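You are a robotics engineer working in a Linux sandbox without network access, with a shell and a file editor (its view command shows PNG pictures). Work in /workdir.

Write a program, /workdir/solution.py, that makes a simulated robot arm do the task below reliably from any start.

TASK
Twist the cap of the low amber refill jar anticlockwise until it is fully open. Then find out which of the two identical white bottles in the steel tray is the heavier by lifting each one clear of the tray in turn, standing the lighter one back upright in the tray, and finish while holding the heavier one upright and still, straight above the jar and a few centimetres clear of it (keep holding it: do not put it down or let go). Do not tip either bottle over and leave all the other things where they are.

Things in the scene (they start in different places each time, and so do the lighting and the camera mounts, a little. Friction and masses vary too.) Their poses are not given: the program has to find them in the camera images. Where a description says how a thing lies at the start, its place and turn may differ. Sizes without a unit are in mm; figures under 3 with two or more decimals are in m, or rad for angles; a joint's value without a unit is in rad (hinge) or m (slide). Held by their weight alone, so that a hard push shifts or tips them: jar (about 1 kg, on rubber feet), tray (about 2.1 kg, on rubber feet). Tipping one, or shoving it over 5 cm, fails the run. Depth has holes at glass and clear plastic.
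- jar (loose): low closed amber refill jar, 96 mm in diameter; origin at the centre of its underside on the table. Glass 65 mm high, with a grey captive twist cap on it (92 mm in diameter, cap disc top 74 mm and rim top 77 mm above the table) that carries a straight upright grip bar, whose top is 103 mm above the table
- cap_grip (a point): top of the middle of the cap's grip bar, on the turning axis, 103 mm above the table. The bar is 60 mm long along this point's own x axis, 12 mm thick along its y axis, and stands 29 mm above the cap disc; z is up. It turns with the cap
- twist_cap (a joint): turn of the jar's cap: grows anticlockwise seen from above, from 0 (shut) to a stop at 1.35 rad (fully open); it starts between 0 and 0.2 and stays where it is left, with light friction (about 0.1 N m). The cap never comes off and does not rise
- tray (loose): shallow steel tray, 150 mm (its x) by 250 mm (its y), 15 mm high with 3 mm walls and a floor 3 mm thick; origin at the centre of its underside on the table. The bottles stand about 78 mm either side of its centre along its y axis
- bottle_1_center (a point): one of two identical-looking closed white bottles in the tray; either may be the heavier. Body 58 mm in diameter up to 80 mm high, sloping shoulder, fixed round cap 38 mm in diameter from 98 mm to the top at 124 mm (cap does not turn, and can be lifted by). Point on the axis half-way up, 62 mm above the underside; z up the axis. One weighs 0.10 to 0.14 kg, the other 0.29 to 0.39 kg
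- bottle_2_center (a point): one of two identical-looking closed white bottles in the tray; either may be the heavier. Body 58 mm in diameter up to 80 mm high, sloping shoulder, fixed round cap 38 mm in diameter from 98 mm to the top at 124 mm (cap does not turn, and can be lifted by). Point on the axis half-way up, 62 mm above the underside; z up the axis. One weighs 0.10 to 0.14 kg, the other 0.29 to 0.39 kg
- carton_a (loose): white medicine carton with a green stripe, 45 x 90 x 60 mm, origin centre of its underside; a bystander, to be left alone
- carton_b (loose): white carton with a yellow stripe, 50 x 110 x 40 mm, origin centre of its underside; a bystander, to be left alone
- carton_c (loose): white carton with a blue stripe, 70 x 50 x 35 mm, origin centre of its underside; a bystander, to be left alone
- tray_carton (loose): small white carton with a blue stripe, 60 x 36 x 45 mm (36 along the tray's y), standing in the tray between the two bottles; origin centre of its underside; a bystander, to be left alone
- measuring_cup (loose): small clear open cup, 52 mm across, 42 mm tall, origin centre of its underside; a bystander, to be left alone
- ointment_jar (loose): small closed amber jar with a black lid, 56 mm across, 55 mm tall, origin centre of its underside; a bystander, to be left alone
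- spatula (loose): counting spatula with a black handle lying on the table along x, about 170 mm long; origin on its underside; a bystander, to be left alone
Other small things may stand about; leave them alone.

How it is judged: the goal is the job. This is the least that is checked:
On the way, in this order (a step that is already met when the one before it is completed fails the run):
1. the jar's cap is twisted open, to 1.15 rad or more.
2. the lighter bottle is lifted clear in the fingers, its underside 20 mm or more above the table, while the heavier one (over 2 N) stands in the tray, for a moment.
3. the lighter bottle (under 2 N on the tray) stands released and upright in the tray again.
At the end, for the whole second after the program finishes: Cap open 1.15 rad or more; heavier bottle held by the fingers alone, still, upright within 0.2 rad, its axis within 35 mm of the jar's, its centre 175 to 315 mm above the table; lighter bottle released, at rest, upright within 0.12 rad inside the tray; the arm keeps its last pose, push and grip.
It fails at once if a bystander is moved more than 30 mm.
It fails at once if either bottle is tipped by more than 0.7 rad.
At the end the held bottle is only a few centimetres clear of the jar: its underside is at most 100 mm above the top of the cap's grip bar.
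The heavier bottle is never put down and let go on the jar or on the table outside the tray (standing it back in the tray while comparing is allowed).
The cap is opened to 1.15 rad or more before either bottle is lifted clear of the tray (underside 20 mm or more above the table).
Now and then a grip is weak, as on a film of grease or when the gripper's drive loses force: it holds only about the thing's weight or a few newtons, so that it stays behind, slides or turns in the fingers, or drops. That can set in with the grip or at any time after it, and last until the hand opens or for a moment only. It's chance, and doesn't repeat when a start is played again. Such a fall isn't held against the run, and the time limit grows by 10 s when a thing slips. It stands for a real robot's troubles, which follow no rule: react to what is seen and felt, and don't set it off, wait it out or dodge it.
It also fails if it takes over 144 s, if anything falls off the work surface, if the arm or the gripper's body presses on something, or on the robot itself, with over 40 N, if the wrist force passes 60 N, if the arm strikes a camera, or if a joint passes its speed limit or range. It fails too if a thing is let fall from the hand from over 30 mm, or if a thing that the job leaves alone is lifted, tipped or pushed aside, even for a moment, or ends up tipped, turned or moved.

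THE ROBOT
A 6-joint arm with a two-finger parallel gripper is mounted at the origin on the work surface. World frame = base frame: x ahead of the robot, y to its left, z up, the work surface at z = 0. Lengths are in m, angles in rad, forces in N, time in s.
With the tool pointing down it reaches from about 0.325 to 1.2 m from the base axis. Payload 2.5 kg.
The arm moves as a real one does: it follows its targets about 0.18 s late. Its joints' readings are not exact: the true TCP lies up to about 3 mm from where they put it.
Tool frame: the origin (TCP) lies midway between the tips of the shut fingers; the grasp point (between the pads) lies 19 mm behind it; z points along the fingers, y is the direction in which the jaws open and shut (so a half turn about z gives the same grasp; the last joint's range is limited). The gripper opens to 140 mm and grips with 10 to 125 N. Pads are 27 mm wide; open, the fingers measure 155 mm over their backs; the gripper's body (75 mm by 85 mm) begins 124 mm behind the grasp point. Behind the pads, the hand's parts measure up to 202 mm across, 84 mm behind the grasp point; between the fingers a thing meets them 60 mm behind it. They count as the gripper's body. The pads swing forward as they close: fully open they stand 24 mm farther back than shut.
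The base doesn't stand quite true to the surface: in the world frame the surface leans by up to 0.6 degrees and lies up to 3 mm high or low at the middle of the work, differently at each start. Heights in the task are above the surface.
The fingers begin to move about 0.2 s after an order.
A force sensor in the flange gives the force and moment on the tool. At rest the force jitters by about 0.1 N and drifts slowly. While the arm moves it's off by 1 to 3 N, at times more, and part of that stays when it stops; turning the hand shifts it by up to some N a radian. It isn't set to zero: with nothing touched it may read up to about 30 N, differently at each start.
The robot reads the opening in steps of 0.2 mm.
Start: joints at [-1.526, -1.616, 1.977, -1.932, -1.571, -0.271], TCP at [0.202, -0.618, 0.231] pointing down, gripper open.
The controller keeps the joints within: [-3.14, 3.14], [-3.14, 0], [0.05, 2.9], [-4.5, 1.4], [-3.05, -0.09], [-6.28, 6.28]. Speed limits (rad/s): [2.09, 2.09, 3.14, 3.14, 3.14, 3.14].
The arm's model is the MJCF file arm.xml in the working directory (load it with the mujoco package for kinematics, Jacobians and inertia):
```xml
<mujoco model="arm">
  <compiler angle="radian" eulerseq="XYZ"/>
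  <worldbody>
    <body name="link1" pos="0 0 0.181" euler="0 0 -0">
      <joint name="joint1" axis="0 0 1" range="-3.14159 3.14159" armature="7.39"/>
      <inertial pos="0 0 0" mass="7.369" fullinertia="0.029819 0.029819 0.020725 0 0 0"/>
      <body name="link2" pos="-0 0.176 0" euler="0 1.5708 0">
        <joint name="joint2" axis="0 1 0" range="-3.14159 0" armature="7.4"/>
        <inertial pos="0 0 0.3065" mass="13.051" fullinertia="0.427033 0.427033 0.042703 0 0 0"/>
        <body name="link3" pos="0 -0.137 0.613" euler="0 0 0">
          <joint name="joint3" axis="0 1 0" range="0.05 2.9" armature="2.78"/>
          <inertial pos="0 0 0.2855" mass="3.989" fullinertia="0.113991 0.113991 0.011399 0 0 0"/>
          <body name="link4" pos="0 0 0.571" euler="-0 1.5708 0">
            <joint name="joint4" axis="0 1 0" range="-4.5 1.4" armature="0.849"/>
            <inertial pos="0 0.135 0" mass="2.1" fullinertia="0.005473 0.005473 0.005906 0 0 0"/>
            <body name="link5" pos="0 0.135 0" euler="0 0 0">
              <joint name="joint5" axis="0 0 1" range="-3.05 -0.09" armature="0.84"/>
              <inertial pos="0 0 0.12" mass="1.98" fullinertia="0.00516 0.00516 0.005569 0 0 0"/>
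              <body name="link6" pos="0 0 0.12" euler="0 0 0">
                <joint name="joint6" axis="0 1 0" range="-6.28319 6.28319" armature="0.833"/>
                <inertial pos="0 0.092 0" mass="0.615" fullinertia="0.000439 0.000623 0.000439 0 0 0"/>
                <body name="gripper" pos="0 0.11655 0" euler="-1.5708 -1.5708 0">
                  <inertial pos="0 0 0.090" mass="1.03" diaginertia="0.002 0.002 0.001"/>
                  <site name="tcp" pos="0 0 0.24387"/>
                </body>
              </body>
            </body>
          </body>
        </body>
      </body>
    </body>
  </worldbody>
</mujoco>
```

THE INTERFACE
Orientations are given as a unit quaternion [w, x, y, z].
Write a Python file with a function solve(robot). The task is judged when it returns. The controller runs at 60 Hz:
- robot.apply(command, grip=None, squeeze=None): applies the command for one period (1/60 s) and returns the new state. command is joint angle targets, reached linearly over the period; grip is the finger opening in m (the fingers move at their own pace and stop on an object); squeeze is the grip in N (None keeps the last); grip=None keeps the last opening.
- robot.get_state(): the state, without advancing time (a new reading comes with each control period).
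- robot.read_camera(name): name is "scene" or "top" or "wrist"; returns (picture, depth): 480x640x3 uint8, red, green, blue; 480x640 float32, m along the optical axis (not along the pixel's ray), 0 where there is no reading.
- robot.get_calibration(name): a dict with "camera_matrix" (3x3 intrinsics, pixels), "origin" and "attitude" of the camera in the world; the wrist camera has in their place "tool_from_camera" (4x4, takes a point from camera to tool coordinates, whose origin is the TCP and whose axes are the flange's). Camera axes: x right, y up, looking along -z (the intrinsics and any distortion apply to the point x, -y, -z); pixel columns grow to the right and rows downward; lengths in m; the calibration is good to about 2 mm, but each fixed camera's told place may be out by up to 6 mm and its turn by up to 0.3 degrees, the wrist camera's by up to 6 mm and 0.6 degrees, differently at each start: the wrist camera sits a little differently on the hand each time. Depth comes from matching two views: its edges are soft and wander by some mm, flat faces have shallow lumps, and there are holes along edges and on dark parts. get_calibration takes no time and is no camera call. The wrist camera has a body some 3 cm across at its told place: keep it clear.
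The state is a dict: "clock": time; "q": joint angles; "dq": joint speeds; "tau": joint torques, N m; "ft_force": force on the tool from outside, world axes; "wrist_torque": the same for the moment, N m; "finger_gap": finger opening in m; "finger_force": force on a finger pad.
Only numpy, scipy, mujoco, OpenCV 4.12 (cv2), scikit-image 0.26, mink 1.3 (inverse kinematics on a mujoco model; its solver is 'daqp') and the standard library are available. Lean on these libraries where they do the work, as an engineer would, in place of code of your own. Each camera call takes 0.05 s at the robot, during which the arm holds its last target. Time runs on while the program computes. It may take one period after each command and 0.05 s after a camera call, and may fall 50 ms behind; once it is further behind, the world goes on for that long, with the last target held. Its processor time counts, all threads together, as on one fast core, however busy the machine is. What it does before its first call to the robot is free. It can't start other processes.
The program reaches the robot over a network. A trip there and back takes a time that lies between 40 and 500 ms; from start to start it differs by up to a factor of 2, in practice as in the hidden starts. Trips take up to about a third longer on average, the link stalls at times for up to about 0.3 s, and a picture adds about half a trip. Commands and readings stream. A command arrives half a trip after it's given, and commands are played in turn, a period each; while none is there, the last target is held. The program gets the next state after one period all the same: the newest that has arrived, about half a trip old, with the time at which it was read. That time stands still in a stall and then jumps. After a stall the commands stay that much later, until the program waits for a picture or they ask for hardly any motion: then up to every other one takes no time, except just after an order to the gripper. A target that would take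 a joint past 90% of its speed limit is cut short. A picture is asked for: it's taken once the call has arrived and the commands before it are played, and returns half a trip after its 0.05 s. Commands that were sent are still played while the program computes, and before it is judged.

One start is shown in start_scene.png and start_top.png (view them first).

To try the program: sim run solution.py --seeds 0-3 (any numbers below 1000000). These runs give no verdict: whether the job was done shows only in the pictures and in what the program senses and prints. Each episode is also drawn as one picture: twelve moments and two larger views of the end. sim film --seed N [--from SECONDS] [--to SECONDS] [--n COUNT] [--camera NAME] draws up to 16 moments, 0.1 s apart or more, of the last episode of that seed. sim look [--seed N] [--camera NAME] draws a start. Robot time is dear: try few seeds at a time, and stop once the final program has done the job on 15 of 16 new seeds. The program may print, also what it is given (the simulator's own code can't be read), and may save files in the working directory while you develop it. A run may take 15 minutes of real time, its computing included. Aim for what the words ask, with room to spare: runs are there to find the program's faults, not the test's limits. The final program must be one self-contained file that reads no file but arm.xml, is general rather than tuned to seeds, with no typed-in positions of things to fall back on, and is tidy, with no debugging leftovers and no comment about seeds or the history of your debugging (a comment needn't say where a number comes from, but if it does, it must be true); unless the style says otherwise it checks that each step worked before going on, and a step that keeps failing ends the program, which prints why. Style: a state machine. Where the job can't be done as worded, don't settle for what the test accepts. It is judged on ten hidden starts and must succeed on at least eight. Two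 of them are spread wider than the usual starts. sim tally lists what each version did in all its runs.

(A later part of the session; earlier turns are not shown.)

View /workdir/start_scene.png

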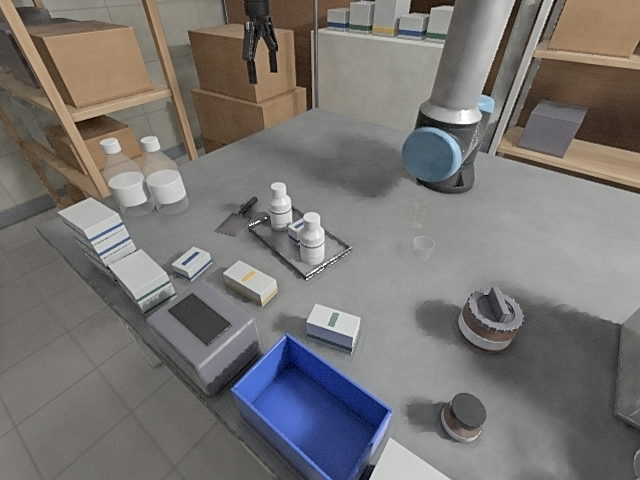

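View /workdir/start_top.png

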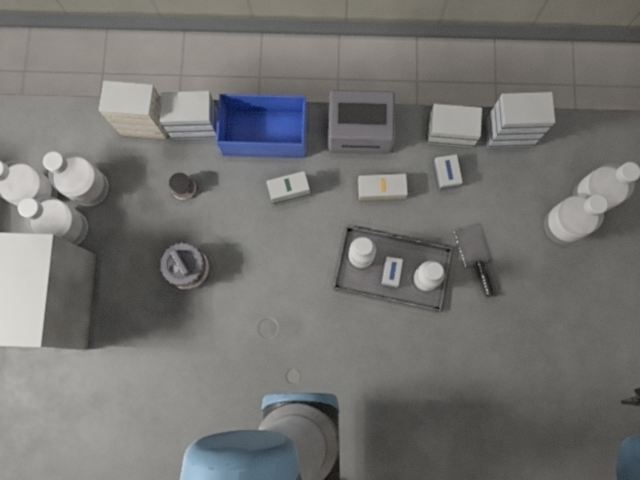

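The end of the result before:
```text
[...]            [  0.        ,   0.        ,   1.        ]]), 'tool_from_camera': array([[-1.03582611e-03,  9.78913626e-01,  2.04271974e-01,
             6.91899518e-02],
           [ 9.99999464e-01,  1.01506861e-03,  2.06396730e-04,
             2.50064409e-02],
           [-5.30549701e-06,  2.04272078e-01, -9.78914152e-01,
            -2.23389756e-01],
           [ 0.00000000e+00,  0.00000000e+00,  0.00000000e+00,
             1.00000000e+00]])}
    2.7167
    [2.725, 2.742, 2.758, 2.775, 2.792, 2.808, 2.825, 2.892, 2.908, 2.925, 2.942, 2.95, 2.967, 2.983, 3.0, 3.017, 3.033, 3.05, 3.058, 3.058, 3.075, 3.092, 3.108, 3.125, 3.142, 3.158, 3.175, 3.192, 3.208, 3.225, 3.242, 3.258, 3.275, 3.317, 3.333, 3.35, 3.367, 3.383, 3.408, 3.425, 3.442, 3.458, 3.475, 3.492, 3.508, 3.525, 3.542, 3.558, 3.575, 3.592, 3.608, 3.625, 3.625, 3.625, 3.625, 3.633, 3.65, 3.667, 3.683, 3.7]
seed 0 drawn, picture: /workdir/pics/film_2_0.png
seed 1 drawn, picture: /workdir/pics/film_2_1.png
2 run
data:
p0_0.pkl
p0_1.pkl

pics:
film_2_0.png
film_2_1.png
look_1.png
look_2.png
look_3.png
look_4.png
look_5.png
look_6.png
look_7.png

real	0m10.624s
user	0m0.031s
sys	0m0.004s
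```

```bash
cd /workdir; cat > dev/v0.py <<'E'
import pickle,numpy as np,cv2
from scipy.spatial.transform import Rotation as R
def cloud(K,T,d):
    v,u=np.mgrid[:480,:640]
    P=np.stack([(u-K[0,2])/K[0,0]*d,-(v-K[1,2])/K[1,1]*d,-d],-1)
    return P@T[:3,:3].T+T[:3,3]
rows=[]
for k in (0,1):
    o=pickle.load(open(f'data/p0_{k}.pkl','rb'))
    row=[]
    for n in ('top','scene'):
        c,ims=o[n]; T=np.eye(4);T[:3,:3]=R.from_quat(c['attitude'],scalar_first=True).as_matrix();T[:3,3]=c['origin']
        rgb,d=ims[0];P=cloud(c['camera_matrix'],T,d)
        z=np.clip((P[...,2]+.02)/.18,0,1)
        im=cv2.applyColorMap((z*255).astype('u1'),cv2.COLORMAP_TURBO); im[d==0]=0
        if n=='top': im=cv2.resize(im[120:360,150:470],None,fx=2,fy=2,interpolation=0)
        row.append(im)
        m=(d>0)&(ims[1][1]>0); print(n,np.median(np.abs(d-ims[1][1])[m]))
    rows.append(np.hstack(row))
cv2.imwrite('m.png',np.vstack(rows))
E
python dev/v0.py
```

View /workdir/m.png

```text
top 0.0037941933
scene 0.0018835068
top 0.0037915707
scene 0.0018651783
```

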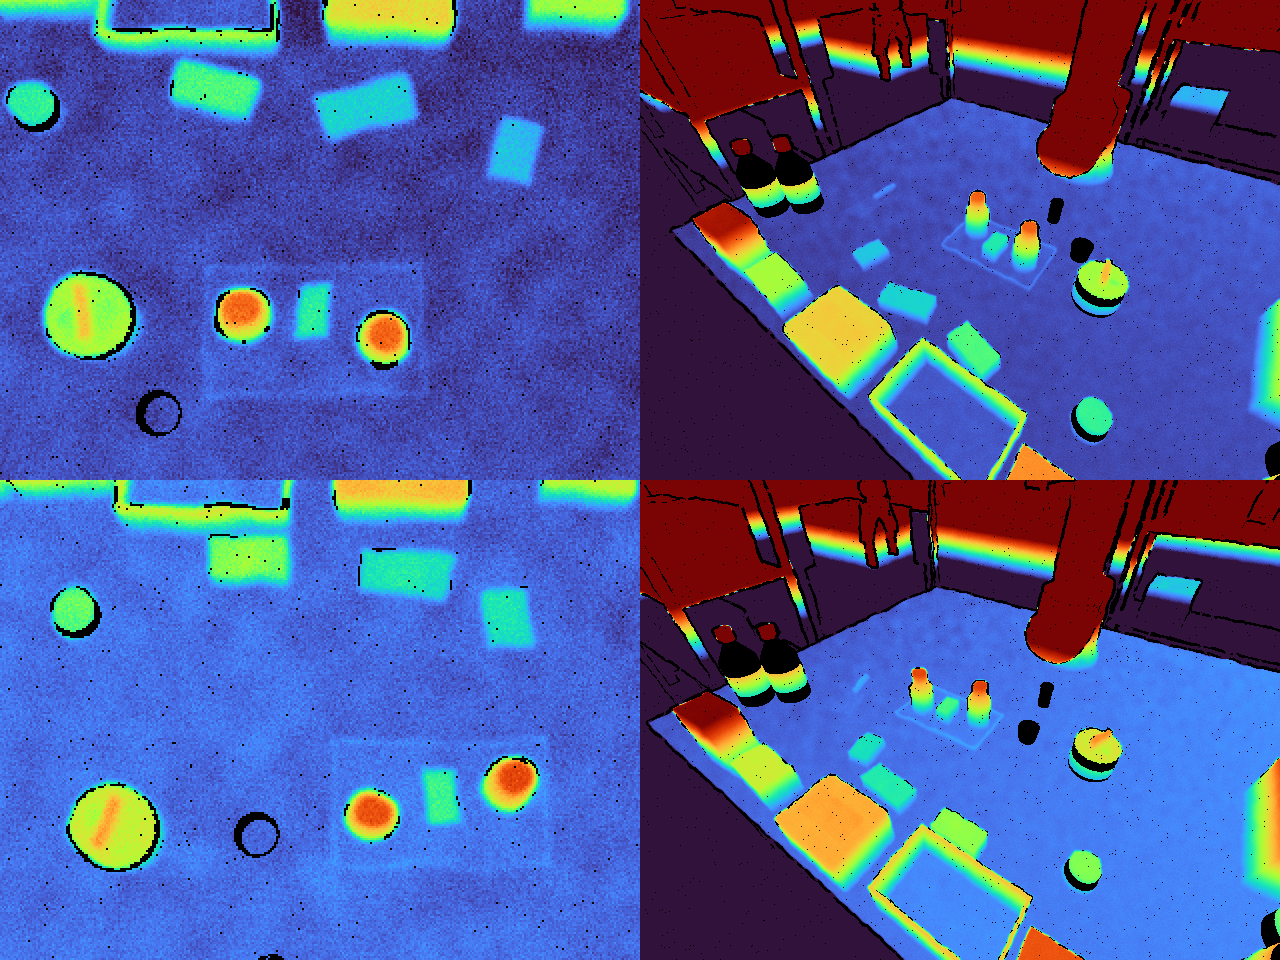

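```bash
cd /workdir; cat > dev/rec.py <<'E'
import pickle, os, time, numpy as np
class Rec:
    def __init__(s, r): s.r=r; s.log=[]; s.pics=[]; s.marks=[]
    def apply(s,q,grip=None,squeeze=None):
        st=s.r.apply(q,grip=grip,squeeze=squeeze); s.log.append(dict(st,cmd=np.array(q),grip=grip,squeeze=squeeze)); return st
    def get_state(s): return s.r.get_state()
    def get_calibration(s,n): return s.r.get_calibration(n)
    def read_camera(s,n):
        o=s.r.read_camera(n); s.pics.append(dict(name=n,rgb=o[0],d=o[1],st=s.r.get_state(),cal=s.r.get_calibration(n),i=len(s.log))); return o
    def mark(s,m): s.marks.append((len(s.log),m))
    def save(s,tag):
        f=f'/workdir/data/{tag}_{int(abs(s.r.get_calibration("top")["origin"][0])*1e6)}.pkl'
        pickle.dump(dict(log=s.log,pics=s.pics,marks=s.marks),open(f,'wb')); print('saved',f)
E
cat > dev/base.py <<'E'
import numpy as np, cv2, mujoco, mink
from scipy.spatial.transform import Rotation
DT=1/60
def tool_pose(p,yaw):
    T=np.eye(4); T[:3,:3]=Rotation.from_euler('xz',[np.pi,yaw]).as_matrix(); T[:3,3]=p; return T
class Kin:
    def __init__(s):
        s.c=mink.Configuration(mujoco.MjModel.from_xml_path('/workdir/arm.xml')); s.t=mink.FrameTask('tcp','site',1.,1.)
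    def fk(s,q):
        s.c.update(q); return s.c.get_transform_frame_to_world('tcp','site').as_matrix()
    def ik(s,T,q):
        s.c.update(q); s.t.set_target(mink.SE3.from_matrix(T))
        for _ in range(2): s.c.integrate_inplace(mink.solve_ik(s.c,[s.t],1.,'daqp',damping=1e-8),1.)
        return s.c.q.copy()
def cloud(K,T,d):
    v,u=np.mgrid[:480,:640]
    P=np.stack([(u-K[0,2])/K[0,0]*d,-(v-K[1,2])/K[1,1]*d,-d],-1)
    return P@T[:3,:3].T+T[:3,3]
def camT(c):
    T=np.eye(4);T[:3,:3]=Rotation.from_quat(c['attitude'],scalar_first=True).as_matrix();T[:3,3]=c['origin'];return T
def plane(P):
    P=P[np.abs(P[:,2])<.03]; P=P[::max(1,len(P)//5000)]
    A=np.c_[P[:,:2],np.ones(len(P))]; c=np.array([0,0,np.median(P[:,2])])
    for tol in (.012,.008,.005):
        m=np.abs(A@c-P[:,2])<tol; c=np.linalg.lstsq(A[m],P[m,2],rcond=None)[0]
    return c
def coarse(c,d):
    P=cloud(c['camera_matrix'],camT(c),d)[d>0]
    P=P[(P[:,0]>.2)&(P[:,0]<1)&(np.abs(P[:,1])<.7)]
    pl=plane(P); h=P[:,2]-P[:,:2]@pl[:2]-pl[2]
    C=.003
    ij=((P[:,:2]-[.2,-.7])/C).astype(int); H=np.zeros((268,468),np.float32); np.maximum.at(H,tuple(ij.T),h)
    def frac(m,r0,r1):
        n=int(r1/C)+1; r=np.hypot(*np.mgrid[-n:n+1,-n:n+1])*C; k=((r>=r0)&(r<r1)).astype('f4')
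        return cv2.filter2D(m.astype('f4'),-1,k/k.sum())
    sj=frac((H>.06)&(H<.115),0,.045)-frac(H>.055,.052,.066)
    sb=frac((H>.112)&(H<.145),0,.019)-frac(H>.095,.030,.05)
    def peaks(s,n):
        o=[];s=s.copy()
        for _ in range(n):
            i,j=np.unravel_index(s.argmax(),s.shape); o.append((np.array([.2+(i+.5)*C,-.7+(j+.5)*C]),float(s[i,j]))); cv2.circle(s,(int(j),int(i)),15,-1,-1)
        return o
    return pl,peaks(sj,3),peaks(sb,4),H
E
cat > dev/t0.py <<'E'
import sys,pickle; sys.path.insert(0,'dev')
from base import *
for k in (0,1):
    o=pickle.load(open(f'data/p0_{k}.pkl','rb')); c,ims=o['top']
    pl,j,b,H=coarse(c,ims[0][1]); print(pl,j,b,sep='\n')
    for nm,(x,y) in dict(box=(.45,.6),bott=(.65,-.65),bl=(.7,.58)).items():
        i,jj=int((x-.2)/.003),int((y+.7)/.003); print(nm,H[i-25:i+25,max(jj-25,0):jj+25].max())
    ii,jj=np.nonzero(H[50:130]>.16); print('left edge',(jj[jj>300].min()*.003-.7))
    d=o['wrist'][1][0][1]; print(d[d>0].min())
k=Kin(); T=k.fk(o['log'][0]['q']); print(T, np.arctan2(T[1,0],T[0,0]))
cv2.imwrite('m.png',np.hstack([o['wrist'][1][0][0][...,::-1],cv2.applyColorMap((np.clip(d/.6,0,1)*255).astype('u1'),cv2.COLORMAP_TURBO)]))
E
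python dev/t0.py
```

View /workdir/m.png

```text
[-0.00804488  0.0045445  -0.00208818]
[(array([0.4895, 0.2345]), 0.946915328502655), (array([ 0.8795, -0.3235]), 0.615919828414917), (array([ 0.8585, -0.1255]), 0.4500671625137329)]
[(array([0.4925, 0.0635]), 0.9689922332763672), (array([ 0.4685, -0.0925]), 0.9147287011146545), (array([0.8765, 0.2705]), 0.5503333806991577), (array([0.8675, 0.3215]), 0.3922995328903198)]
box 0.24904744
bott 0.21556655
bl 0.21693447
left edge 0.512
0.059385233
[-0.00254686  0.00483585  0.00480068]
[(array([0.4505, 0.2135]), 0.9368723034858704), (array([ 0.8825, -0.3265]), 0.644194483757019), (array([ 0.8645, -0.1375]), 0.46804189682006836)]
[(array([ 0.5045, -0.2245]), 0.8992248177528381), (array([ 0.4655, -0.0715]), 0.8449612259864807), (array([0.8795, 0.2645]), 0.568574845790863), (array([0.8675, 0.3215]), 0.4070444703102112)]
box 0.25047666
bott 0.21829817
bl 0.21659675
left edge 0.5030000000000001
0.061092522
[[ 3.10589313e-01 -9.50544201e-01 -1.26657394e-05  2.01876311e-01]
 [-9.50544201e-01 -3.10589313e-01  1.97938035e-06 -6.17868969e-01]
 [-5.81533181e-06  1.14245707e-05 -1.00000000e+00  2.31203424e-01]
 [ 0.00000000e+00  0.00000000e+00  0.00000000e+00  1.00000000e+00]] -1.2549833826009424
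```

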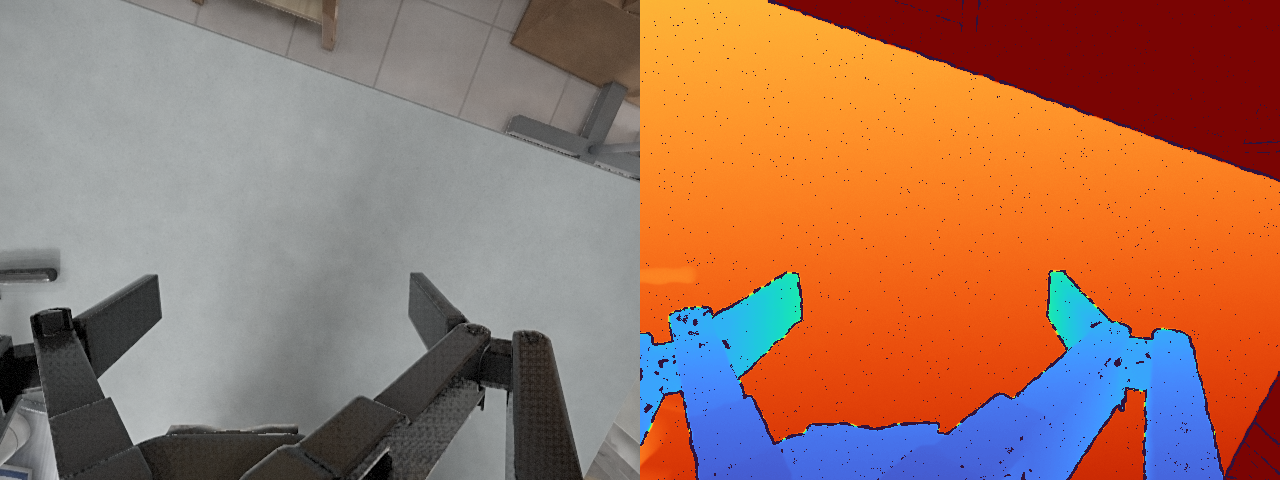

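```bash
cd /workdir; cat > dev/probe1.py <<'E'
import sys; sys.path.insert(0,'/workdir/dev')
from base import *
from rec import Rec
K=Kin()
def solve(robot):
    r=Rec(robot); q=r.get_state()['q'].copy(); T=K.fk(q)
    S=dict(q=q,p=T[:3,3].copy(),yaw=np.arctan2(T[1,0],T[0,0]))
    def move(p,yaw=None,v=.3,w=1.0):
        p=np.array(p); yaw=S['yaw'] if yaw is None else yaw
        n=int(60*max(.5,1.875*np.linalg.norm(p-S['p'])/v,1.875*abs(yaw-S['yaw'])/w/1.5))
        for t in np.linspace(0,1,n+1)[1:]:
            s=t**3*(10-15*t+6*t*t)
            S['q']=K.ik(tool_pose(S['p']+s*(p-S['p']),S['yaw']+s*(yaw-S['yaw'])),S['q']); r.apply(S['q'])
        S['p']=p;S['yaw']=yaw
    def hold(t,**k):
        for _ in range(int(t*60)): r.apply(S['q'],**k)
    _,d=r.read_camera('top'); pl,j,b,H=coarse(r.get_calibration('top'),d); print(pl,j,b)
    j=j[0][0]; 
    move([.45,-.3,.3],0,v=.5); move([*j,.18],v=.5)
    for y in (0,np.pi/2,np.pi,-np.pi/2):
        move(S['p'],y); hold(.5); r.read_camera('wrist')
    for k in (0,1):
        move([*b[k][0],.20],0); hold(.5); r.read_camera('wrist')
    move(S['p'],np.pi); hold(.5); r.read_camera('wrist'); move(S['p'],0)
    p=S['p'].copy()
    for g in (.06,.038,0.):
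        r.mark(f'grip{g}'); hold(1.5,grip=g,squeeze=20); r.read_camera('wrist')
    for v in (.2,.2,.05,.05,.02):
        r.mark(f'up{v}'); move(p+[0,0,.035],v=v); hold(1.3); r.mark('down'); move(p,v=v); hold(1.3)
    r.save('p1')
E
sim run dev/probe1.py --seeds 2-3
```

```text
seed 2: ran (66.82 s, 0.17 s of it while the program computed)
  peaks (forces smoothed over 0.04 s; joint_speed as a share of its limit): {'wrist_N': 1.47, 'joint_speed': 0.51}
  printed:
    [ 0.00329765  0.00820855 -0.00181584] [(array([0.4265, 0.2255]), 0.9282640218734741), (array([ 0.8855, -0.3205]), 0.6214144825935364), (array([ 0.8675, -0.0685]), 0.4412018954753876)] [(array([ 0.5765, -0.1735]), 0.9302325248718262), (array([ 0.5555, -0.3295]), 0.7906976938247681), (array([0.8885, 0.2645]), 0.5328508615493774), (array([0.8645, 0.3275]), 0.37125277519226074)]
    saved /workdir/data/p1_324235.pkl
seed 3: ran (69.23 s, 0.17 s of it while the program computed)
  peaks (forces smoothed over 0.04 s; joint_speed as a share of its limit): {'wrist_N': 1.48, 'joint_speed': 0.61}
  printed:
    [ 0.00850775 -0.00145324 -0.00593717] [(array([0.5375, 0.2015]), 0.9487698078155518), (array([ 0.8825, -0.3385]), 0.5945745706558228), (array([ 0.8615, -0.0715]), 0.4595963656902313)] [(array([ 0.4775, -0.1435]), 0.9302325248718262), (array([ 0.4835, -0.3055]), 0.9224806427955627), (array([0.8795, 0.2615]), 0.6058166027069092), (array([0.8675, 0.3095]), 0.39002275466918945)]
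    saved /workdir/data/p1_340673.pkl
seed 2 drawn, picture: /workdir/pics/film_4_2.png
seed 3 drawn, picture: /workdir/pics/film_4_3.png
2 run
```

```bash
cd /workdir; cat > dev/t1.py <<'E'
import sys,pickle,glob; sys.path.insert(0,'dev')
from base import *
K=Kin()
o=pickle.load(open('data/p1_324235.pkl','rb'))
tiles=[]
for i in (1,3,5,8,9,10):
    p=o['pics'][i]; T=K.fk(p['st']['q'])@p['cal']['tool_from_camera']; P=cloud(p['cal']['camera_matrix'],T,p['d'])
    im=cv2.applyColorMap((np.clip((P[...,2]+.01)/.25,0,1)*255).astype('u1'),cv2.COLORMAP_TURBO); im[p['d']==0]=0
    c=np.s_[150:450,130:450]
    tiles.append(cv2.resize(np.vstack([p['rgb'][...,::-1][c],im[c]]),None,fx=1.4,fy=1.2))
cv2.imwrite('m.png',np.vstack([np.hstack(tiles[:3]),np.hstack(tiles[3:])]))
E
python dev/t1.py; python -c "import matplotlib; print(matplotlib.__version__)"
```

View /workdir/m.png

```text
Traceback (most recent call last):
  File "<string>", line 1, in <module>
    import matplotlib; print(matplotlib.__version__)
    ^^^^^^^^^^^^^^^^^
ModuleNotFoundError: No module named 'matplotlib'
```

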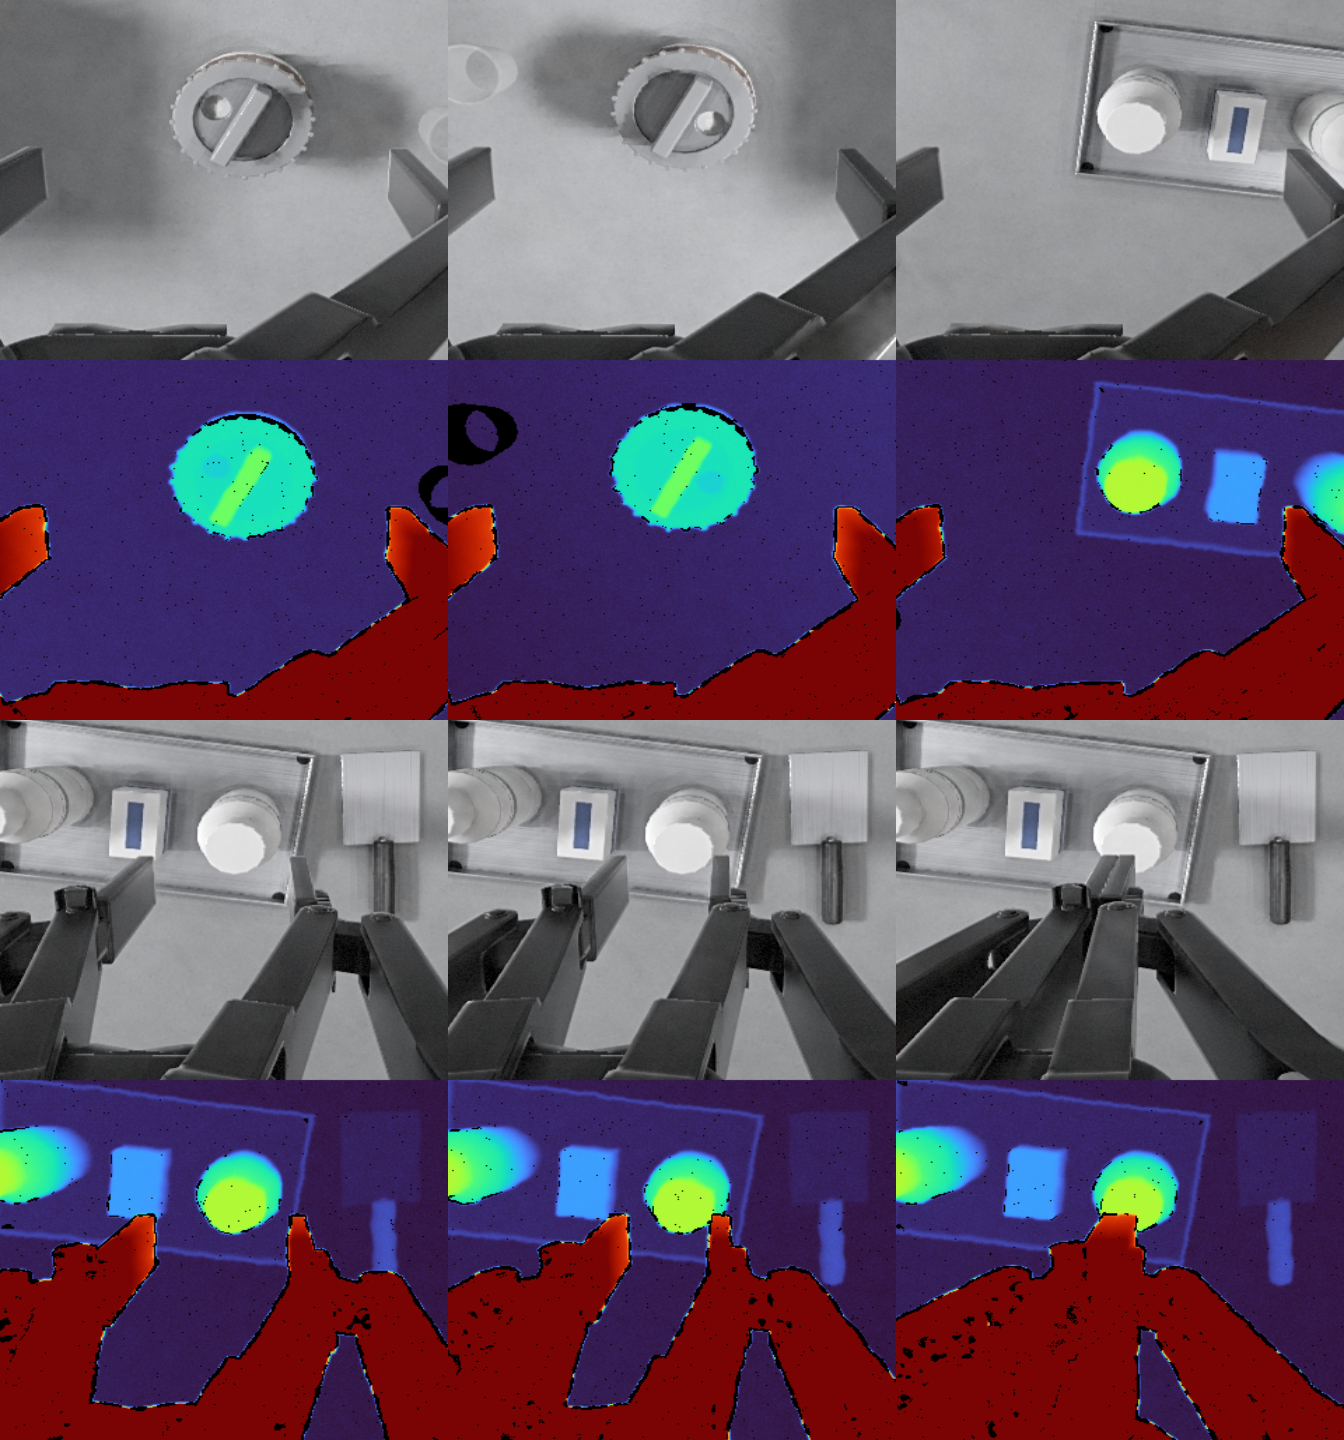

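```bash
cd /workdir; cat > dev/plot.py <<'E'
import numpy as np,cv2
def plot(t,series,marks=(),W=1500,H=170,f='/workdir/m.png'):
    rows=[];cols=[(0,0,220),(0,150,0),(220,0,0),(0,140,200),(160,0,160),(100,100,100)]
    X=lambda x:((np.asarray(x)-t[0])/(t[-1]-t[0])*(W-70)+65).astype(int)
    for name,y in series:
        y=np.asarray(y,float).reshape(len(t),-1); im=np.full((H,W,3),255,'u1'); lo,hi=y.min(),y.max()+1e-9
        for k in range(5):
            v=lo+(hi-lo)*k/4; yy=int(H-10-(H-20)*k/4); cv2.line(im,(65,yy),(W,yy),(225,)*3); cv2.putText(im,f'{v:.3g}',(0,yy+4),0,.4,(0,0,0))
        for tm,m in marks:
            if t[0]<=tm<=t[-1]:
                x=int(X(tm)); cv2.line(im,(x,0),(x,H),(190,)*3)
                if not rows: cv2.putText(im,f'{m}',(x,30),0,.35,(0,0,0))
                if len(rows)==1: cv2.putText(im,f'{tm:.1f}',(x,30),0,.35,(0,0,0))
        for c in range(y.shape[1]):
            cv2.polylines(im,[np.c_[X(t),H-10-(y[:,c]-lo)/(hi-lo)*(H-20)].astype('i4')],False,cols[c])
        cv2.putText(im,name,(70,12),0,.5,(0,0,0)); im[-1]=0; rows.append(im)
    cv2.imwrite(f,np.vstack(rows))
E
cat > dev/t2.py <<'E'
import sys,pickle,glob; sys.path.insert(0,'dev')
from base import *
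from plot import plot
np.set_printoptions(precision=4,suppress=True,linewidth=160)
K=Kin()
for n,f in enumerate(sorted(glob.glob('data/p1_*'))):
    o=pickle.load(open(f,'rb'))
    for i in range(1,11):
        p=o['pics'][i]; Tt=K.fk(p['st']['q']); T=Tt@p['cal']['tool_from_camera']; P=cloud(p['cal']['camera_matrix'],T,p['d'])[p['d']>0]
        r=np.linalg.norm(P[:,:2]-Tt[:2,3],axis=1)
        pl=plane(P[(r<.25)]); h=P[:,2]-P[:,:2]@pl[:2]-pl[2]; z0=Tt[:2,3]@pl[:2]+pl[2]
        if i<5:
            m=(r<.065)&(h>.068)&(h<.11); bar=(r<.06)&(h>.097)&(h<.11)
            B=P[bar,:2]; w,V=np.linalg.eigh(np.cov(B.T)); 
            hull=cv2.convexHull(P[m,:2].astype('f4')); M=cv2.moments(hull*1000)
            rect=cv2.minAreaRect((B*1000).astype('f4'))
            print('jar',pl[:2],round(z0,4),'hull',np.array([M['m10'],M['m01']])/M['m00'],np.sqrt(M['m00']/np.pi).round(1),'bar',B.mean(0)*1000,np.degrees(np.arctan(V[1,1]/V[0,1])).round(1),np.median(h[bar]).round(4),np.median(h[m]).round(4),np.round(rect[0],1))
        elif i<8:
            m=(r<.04)&(h>.121)&(h<.135)
            hull=cv2.convexHull(P[m,:2].astype('f4')); M=cv2.moments(hull*1000)
            print('bot',pl[:2],round(z0,4),np.array([M['m10'],M['m01']])/M['m00'],P[m,:2].mean(0)*1000,np.sqrt(M['m00']/np.pi).round(1),np.median(h[m]).round(4))
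        if i>=7:
            Q=cloud(p['cal']['camera_matrix'],p['cal']['tool_from_camera'],p['d'])[p['d']>0]
            m=(Q[:,2]<.02)&(Q[:,2]>-.045)&(np.abs(Q[:,0])<.03)
            print('  finger gap',p['st']['finger_gap'],'tip z',np.percentile(Q[m,2],[95,98,99,99.7]),'x',np.percentile(Q[m,0],[2,50,98]))
    L=o['log']; t=np.array([l['clock'] for l in L]); g=lambda k:np.array([l[k] for l in L])
    pos=np.array([K.fk(l['q'])[:3,3] for l in L]); cp=np.array([K.fk(l['cmd'])[:3,3] for l in L])
    print('static err',pos[-1]-cp[-1])
    F=g('ft_force');M=g('wrist_torque');tau=g('tau')
    i0=o['marks'][0][0]-60
    mk=[(t[i],m) for i,m in o['marks']]
    s=np.s_[i0:]
    plot(t[s],[('F',F[s]-F[i0]),('M',M[s]-M[i0]),('z',np.c_[pos[s,2],cp[s,2]]),('tau',tau[s,:4]-tau[i0,:4]),('gap',g('finger_gap')[s])],mk,f=f'a{n}.png',H=150)
    s=np.s_[:i0]
    plot(t[s],[('F',F[s]-F[0]),('M',M[s]-M[0]),('q6',g('q')[s,5])],mk,f=f'b{n}.png',H=150)
cv2.imwrite('m.png',np.vstack([cv2.imread(x) for x in ('a0.png','a1.png','b0.png')]))
E
python dev/t2.py
```

View /workdir/m.png

```text
jar [-0.0026  0.002 ] -0.0032 hull [419.7489 221.5349] 47.4 bar [421.6714 220.8191] -29.2 0.1033 0.077 [419.8 221.7]
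jar [0.0005 0.0074] -0.0032 hull [425.0133 219.8469] 47.4 bar [425.2941 221.0886] -29.1 0.1032 0.0772 [424.8 219.9]
jar [-0.0049  0.0105] -0.0032 hull [426.5951 225.0412] 47.5 bar [424.6116 225.6132] -28.4 0.1032 0.077 [426.7 224.7]
jar [-0.008   0.0049] -0.0032 hull [421.3992 226.7548] 47.3 bar [420.9175 225.2794] -28.4 0.1032 0.0772 [421.3 226. ]
bot [-0.0029  0.002 ] -0.0054 [ 571.1075 -177.1102] [ 572.3857 -177.3925] 18.3 0.1269
bot [-0.0015  0.0081] -0.0064 [ 549.8889 -330.427 ] [ 550.9615 -330.751 ] 18.0 0.1268
bot [-0.0015  0.0174] -0.0064 [ 555.1017 -326.9165] [ 554.0759 -326.6743] 18.3 0.1267
  finger gap 0.13992 tip z [-0.0132  0.0047  0.0096  0.0154] x [-0.0221 -0.0001  0.0106]
  finger gap 0.060016 tip z [-0.0024  0.0039  0.0101  0.0151] x [-0.0184  0.0034  0.0106]
  finger gap 0.038016 tip z [-0.0008  0.0114  0.0161  0.0183] x [-0.0189  0.0042  0.0107]
  finger gap 0.0 tip z [0.0014 0.0101 0.0127 0.017 ] x [-0.0094  0.0098  0.0104]
static err [ 0. -0.  0.]
jar [0.0028 0.0073] -0.0019 hull [539.2369 209.1648] 47.3 bar [540.8709 208.5439] 23.4 0.1031 0.077 [539.1 208.5]
jar [-0.0003  0.0008] -0.0018 hull [537.9794 209.0613] 47.2 bar [538.6707 210.4655] 24.8 0.1031 0.077 [538.3 209.5]
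jar [ 0.0063 -0.0023] -0.0018 hull [537.8489 207.7721] 47.2 bar [535.5662 207.959 ] 23.5 0.103 0.077 [537.6 208. ]
jar [0.0093 0.0041] -0.0018 hull [539.1536 207.7993] 47.5 bar [537.8508 206.1608] 24.2 0.1031 0.077 [538.9 207.4]
bot [0.0028 0.0075] -0.0028 [ 478.1026 -140.4661] [ 479.1456 -140.7146] 18.1 0.1268
bot [0.0041 0.0134] -0.0032 [ 481.485  -299.0111] [ 482.6382 -299.4647] 18.2 0.1267
bot [0.01   0.0052] -0.0031 [ 479.1179 -299.0771] [ 478.0398 -298.8027] 18.4 0.1265
  finger gap 0.13992 tip z [-0.0108  0.0008  0.0063  0.0171] x [-0.0213  0.0036  0.0149]
  finger gap 0.060016 tip z [-0.0026  0.0068  0.0119  0.0174] x [-0.0198  0.0074  0.0151]
  finger gap 0.038016 tip z [-0.002   0.009   0.0144  0.0174] x [-0.0176  0.0081  0.0151]
  finger gap 0.0 tip z [0.0004 0.0107 0.0164 0.0186] x [-0.006   0.0144  0.0152]
static err [ 0. -0. -0.]
```

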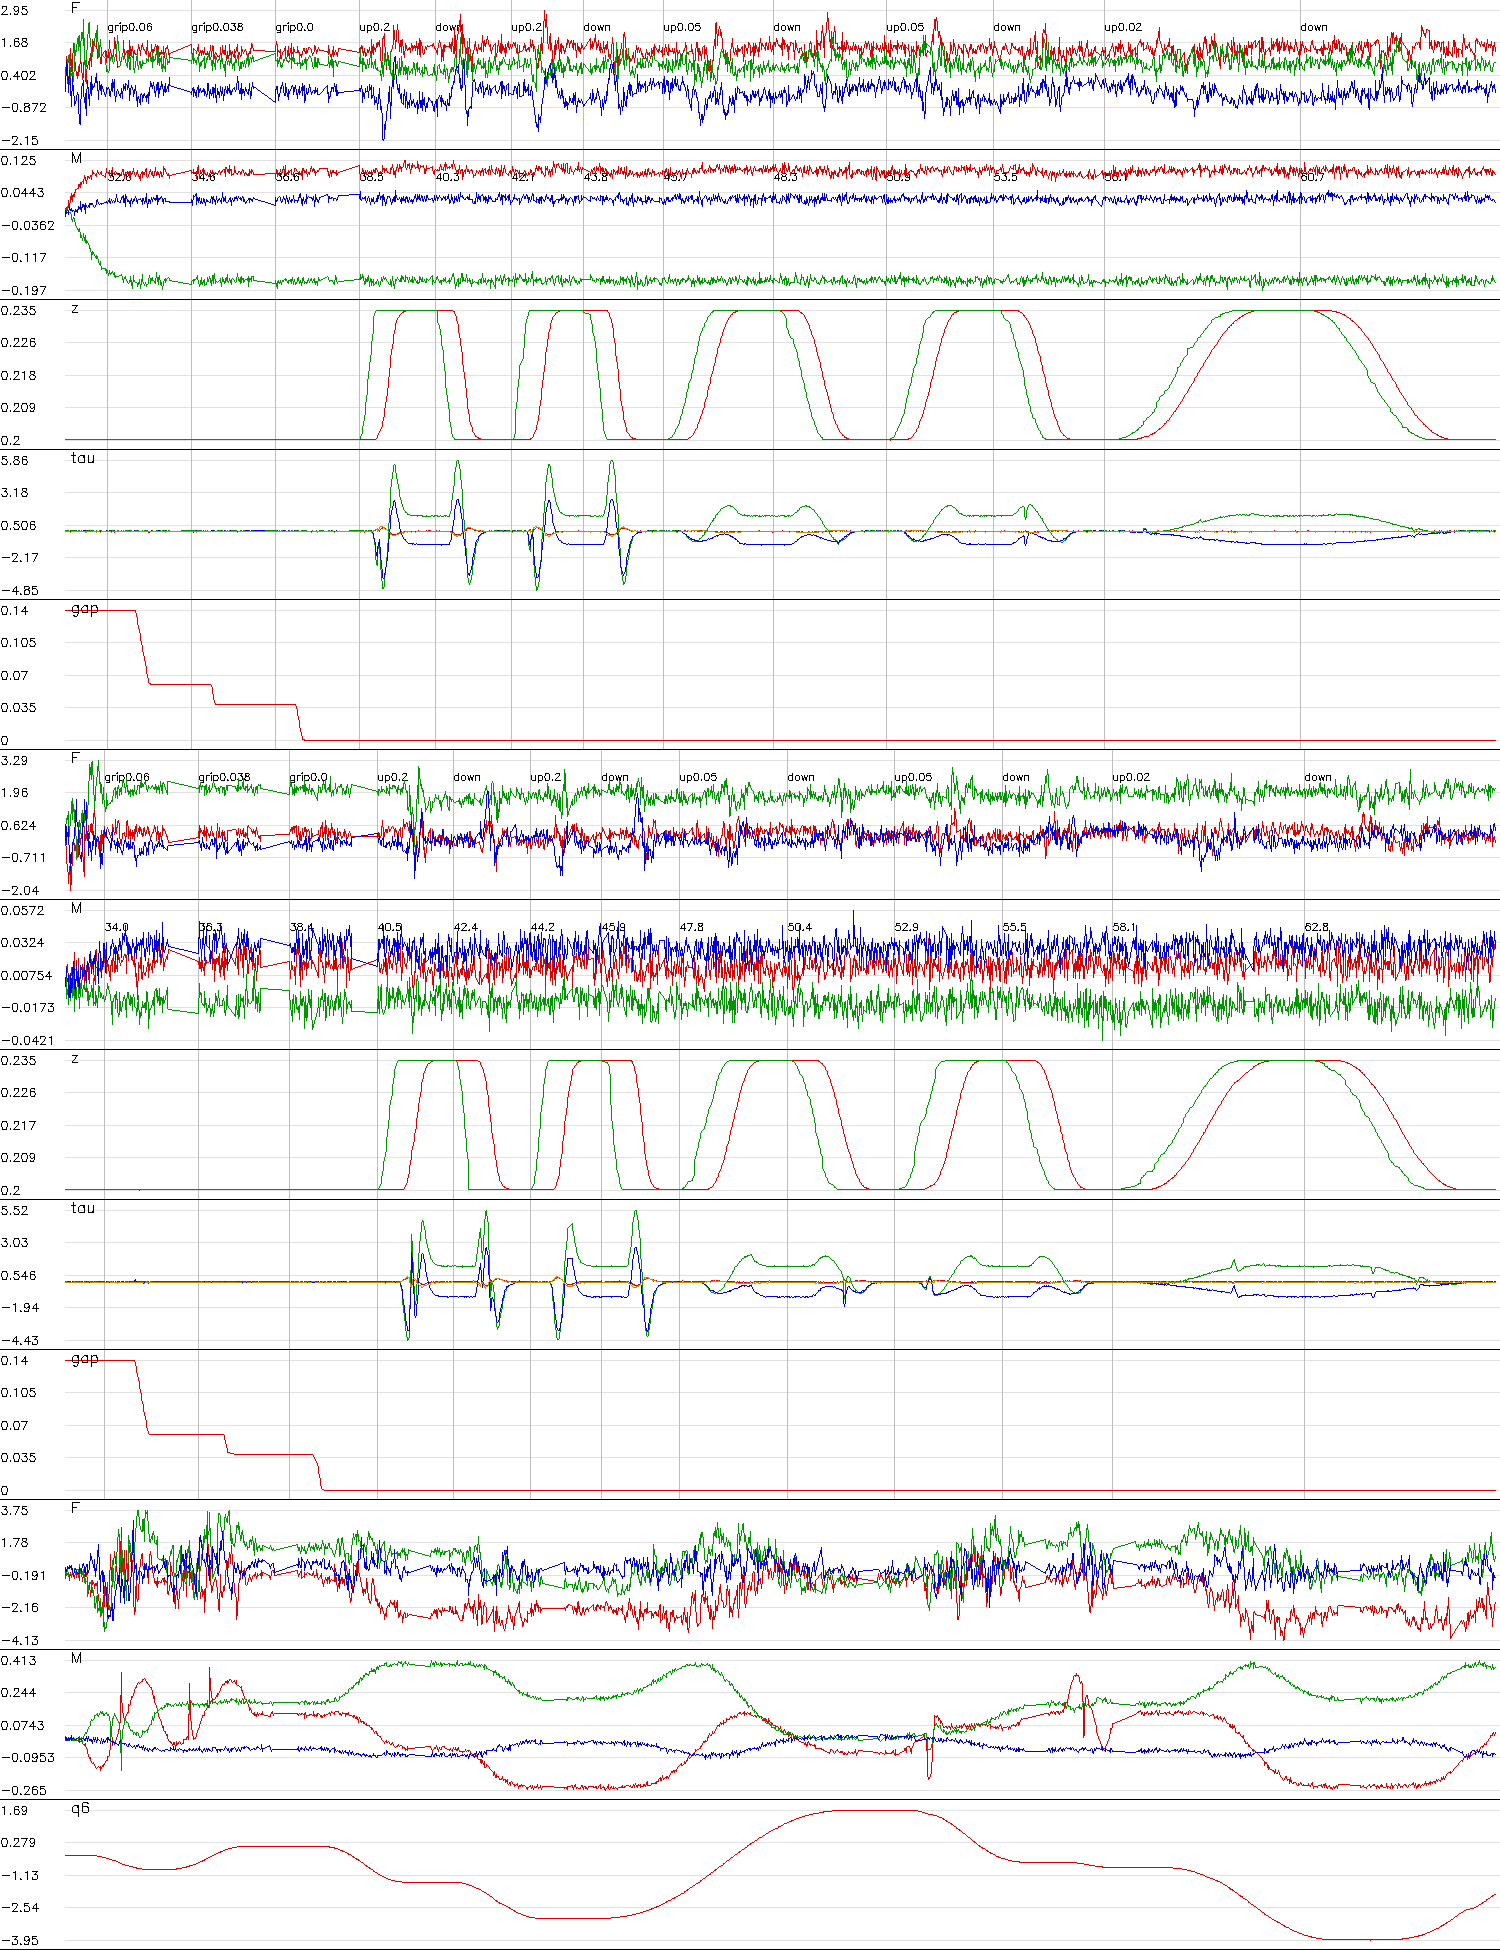

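```bash
cd /workdir; cat > dev/t3.py <<'E'
import sys,pickle,glob; sys.path.insert(0,'dev')
from base import *
from plot import plot
np.set_printoptions(precision=3,suppress=True,linewidth=160)
m=mujoco.MjModel.from_xml_path('arm.xml'); d=mujoco.MjData(m)
def W(l):
    d.qpos[:]=l['q']; d.qvel[:]=0; mujoco.mj_forward(m,d); J=np.zeros((6,6)); mujoco.mj_jacSite(m,d,J[:3],J[3:],0)
    return np.linalg.solve(J.T,d.qfrc_bias-l['tau'])
for n,f in enumerate(sorted(glob.glob('data/p1_*'))):
    o=pickle.load(open(f,'rb')); L=o['log']
    for i in [p['i'] for p in o['pics'][1:]]+[i for i,_ in o['marks'][3:]]:
        w=np.array([W(l) for l in L[i-10:i]]); print(i,w.mean(0),w.std(0), np.mean([l['ft_force'][2] for l in L[i-20:i]]).round(2))
    for i in (1,5,8,9,10):
        p=o['pics'][i]
        Q=cloud(p['cal']['camera_matrix'],p['cal']['tool_from_camera'],p['d'])
        ok=cv2.erode((p['d']>0).astype('u1'),np.ones((3,3)))>0
        Q=Q[ok]; mm=(Q[:,2]<.03)&(Q[:,2]>-.05)&(np.abs(Q[:,0])<.03)
        print(p['st']['finger_gap'],np.histogram(Q[mm,2],np.arange(-.04,.0201,.002))[0])
E
python dev/t3.py
```

```text
275 [ 0.141  0.156 -0.009 -0.035  0.046  0.002] [0.033 0.091 0.037 0.03  0.018 0.018] -12.72
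422 [ 0.263 -1.046 -0.021  0.403  0.08   0.5  ] [0.053 0.403 0.028 0.145 0.034 0.18 ] -13.38
569 [ 0.275 -1.462  0.018  0.54   0.116  0.698] [0.066 0.463 0.043 0.163 0.024 0.208] -13.41
952 [ 0.044  0.335  0.014 -0.099  0.032 -0.127] [0.045 0.081 0.044 0.034 0.022 0.029] -13.38
1142 [ 1.908 -4.107 -0.544  1.417  0.603  0.573] [0.485 1.023 0.174 0.343 0.152 0.127] -12.99
1231 [-0.234 -7.461 -0.914  2.532 -0.148  0.314] [0.093 3.569 0.481 1.201 0.044 0.14 ] -13.28
1496 [-0.641  0.554  0.23  -0.17  -0.207  0.272] [0.106 0.088 0.034 0.035 0.046 0.081] -13.23
1821 [-0.356  0.881  0.245 -0.266 -0.11  -0.002] [0.044 0.036 0.062 0.015 0.029 0.02 ] -13.07
1911 [-0.334  0.843  0.231 -0.269 -0.106  0.007] [0.039 0.027 0.056 0.024 0.03  0.021] -13.17
2001 [-0.302  0.842  0.245 -0.265 -0.078  0.003] [0.049 0.047 0.051 0.018 0.031 0.019] -13.23
2001 [-0.302  0.842  0.245 -0.265 -0.078  0.003] [0.049 0.047 0.051 0.018 0.031 0.019] -13.23
2109 [-0.371  0.856  0.19  -0.269 -0.123 -0.001] [0.07  0.041 0.038 0.022 0.035 0.021] -13.68
2217 [-0.342  0.85   0.238 -0.268 -0.105  0.009] [0.055 0.034 0.038 0.035 0.027 0.021] -13.17
2325 [-0.388  0.858  0.194 -0.283 -0.123  0.018] [0.022 0.003 0.013 0.007 0.02  0.012] -13.65
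2433 [-0.357  0.861  0.228 -0.272 -0.111 -0.004] [0.046 0.024 0.038 0.016 0.024 0.017] -12.96
2589 [-0.333  0.92   0.181 -0.306 -0.102 -0.005] [0.032 0.021 0.04  0.02  0.02  0.012] -13.44
2745 [-0.361  0.893  0.207 -0.293 -0.114  0.001] [0.041 0.032 0.039 0.017 0.026 0.012] -13.0
2901 [-0.351  0.828  0.206 -0.252 -0.117  0.018] [0.029 0.042 0.013 0.018 0.012 0.016] -13.59
3057 [-0.291  0.861  0.238 -0.276 -0.079 -0.007] [0.077 0.074 0.029 0.023 0.028 0.029] -12.76
3331 [-0.36   0.876  0.205 -0.272 -0.112 -0.005] [0.039 0.041 0.059 0.025 0.023 0.023] -13.43
0.13992 [148 126 149 117 137 111  96  53  23   8   2   5   4   0   2   0   1   1   1   2   0   1   1   0   0   0   0   1   0   0]
0.13992 [153 148 137 133 122 107 109  63  19   8   3   5   3   6   1   1   0   1   0   1   0   0   0   1   1   0   0   2   1   1]
0.060016 [80 66 67 68 63 75 56 50 56 58 55 53 40 48 36 49 29 10  6 10  3  2  1  1  0  1  1  0  0  0]
0.038016 [73 71 58 62 49 56 53 46 49 45 44 53 52 44 46 42 28 25 19  5  1  3  2  0  0  2  0  0  0  0]
0.0 [49 42 42 30 33 27 36 28 28 32 27 28 26 29 23 20 26 15  9  4  5  1  3  0  0  0  1  0  1  1]
271 [ 1.546  0.409 -0.391 -0.125  0.496 -0.028] [0.109 0.152 0.078 0.046 0.048 0.017] 0.09
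418 [ 1.464 -2.2   -0.328  0.804  0.478  1.22 ] [0.035 0.249 0.043 0.094 0.018 0.133] 0.29
565 [ 1.497 -2.605 -0.328  0.936  0.49   1.44 ] [0.056 0.98  0.061 0.357 0.034 0.557] -0.22
948 [ 1.339  0.575 -0.357 -0.196  0.414 -0.288] [0.049 0.071 0.044 0.036 0.031 0.032] 0.43
1109 [ -4.147 -11.062  -0.342   3.897  -1.522   1.346] [0.49  0.797 0.046 0.281 0.173 0.098] 0.82
1199 [  3.34  -18.799  -3.306   6.229   0.841   0.593] [1.437 1.988 0.471 0.652 0.485 0.038] 0.17
1464 [ 0.115 -0.455 -0.059  0.175  0.015  0.317] [0.036 0.027 0.034 0.017 0.018 0.015] 0.2
1789 [ 0.527 -0.071 -0.102  0.025  0.161 -0.006] [0.05  0.032 0.03  0.026 0.024 0.018] 0.09
1879 [ 0.539 -0.096 -0.055  0.054  0.171 -0.004] [0.05  0.044 0.052 0.028 0.019 0.017] 0.13
1969 [ 0.556 -0.099 -0.04   0.053  0.177  0.005] [0.036 0.031 0.056 0.024 0.023 0.014] 0.27
1969 [ 0.556 -0.099 -0.04   0.053  0.177  0.005] [0.036 0.031 0.056 0.024 0.023 0.014] 0.27
2077 [ 0.504 -0.086 -0.031  0.036  0.168 -0.005] [0.064 0.04  0.056 0.037 0.023 0.013] 0.3
2185 [ 0.547 -0.087 -0.057  0.046  0.181 -0.007] [0.053 0.042 0.052 0.022 0.026 0.017] 0.43
2293 [ 0.489 -0.114 -0.049  0.042  0.143  0.005] [0.045 0.036 0.017 0.02  0.019 0.017] -0.06
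2401 [ 0.518 -0.1   -0.078  0.047  0.159  0.007] [0.046 0.041 0.056 0.028 0.019 0.02 ] 0.45
2557 [ 0.476 -0.106 -0.018  0.048  0.17  -0.003] [0.081 0.026 0.045 0.031 0.028 0.015] 0.29
2713 [ 0.521 -0.147 -0.093  0.048  0.151  0.008] [0.044 0.039 0.03  0.01  0.021 0.013] 0.51
2869 [ 0.473 -0.101 -0.019  0.048  0.152  0.014] [0.079 0.021 0.035 0.011 0.035 0.02 ] 0.08
3025 [ 0.527 -0.065 -0.056  0.037  0.167 -0.001] [0.046 0.041 0.05  0.022 0.025 0.016] 0.71
3299 [ 0.513 -0.089 -0.05   0.036  0.166 -0.003] [0.039 0.028 0.054 0.022 0.02  0.011] 0.22
0.13992 [159 141 132 125  98  53  14   6   1   1   1   1   3   0   2   0   0   1   1   0   1   1   2   0   0   0   0   2   0   0]
0.13992 [134 135 149 131  95  37  12   9   3   3   3   2   0   0   2   0   0   1   0   1   1   0   1   1   0   1   0   2   0   0]
0.060016 [71 77 66 69 69 74 68 68 44 56 54 47 51 38 31 12  9  9  1  5  4  2  0  1  2  2  0  1  1  1]
0.038016 [60 59 58 50 47 54 47 30 43 44 38 36 47 33 39 19 16  7  8  1  3  2  0  1  1  1  1  1  0  1]
0.0 [37 37 28 35 26 29 26 26 27 23 21 22 13 19 15 17  7  2  4  7  2  3  0  1  0  1  1  1  1  4]
```

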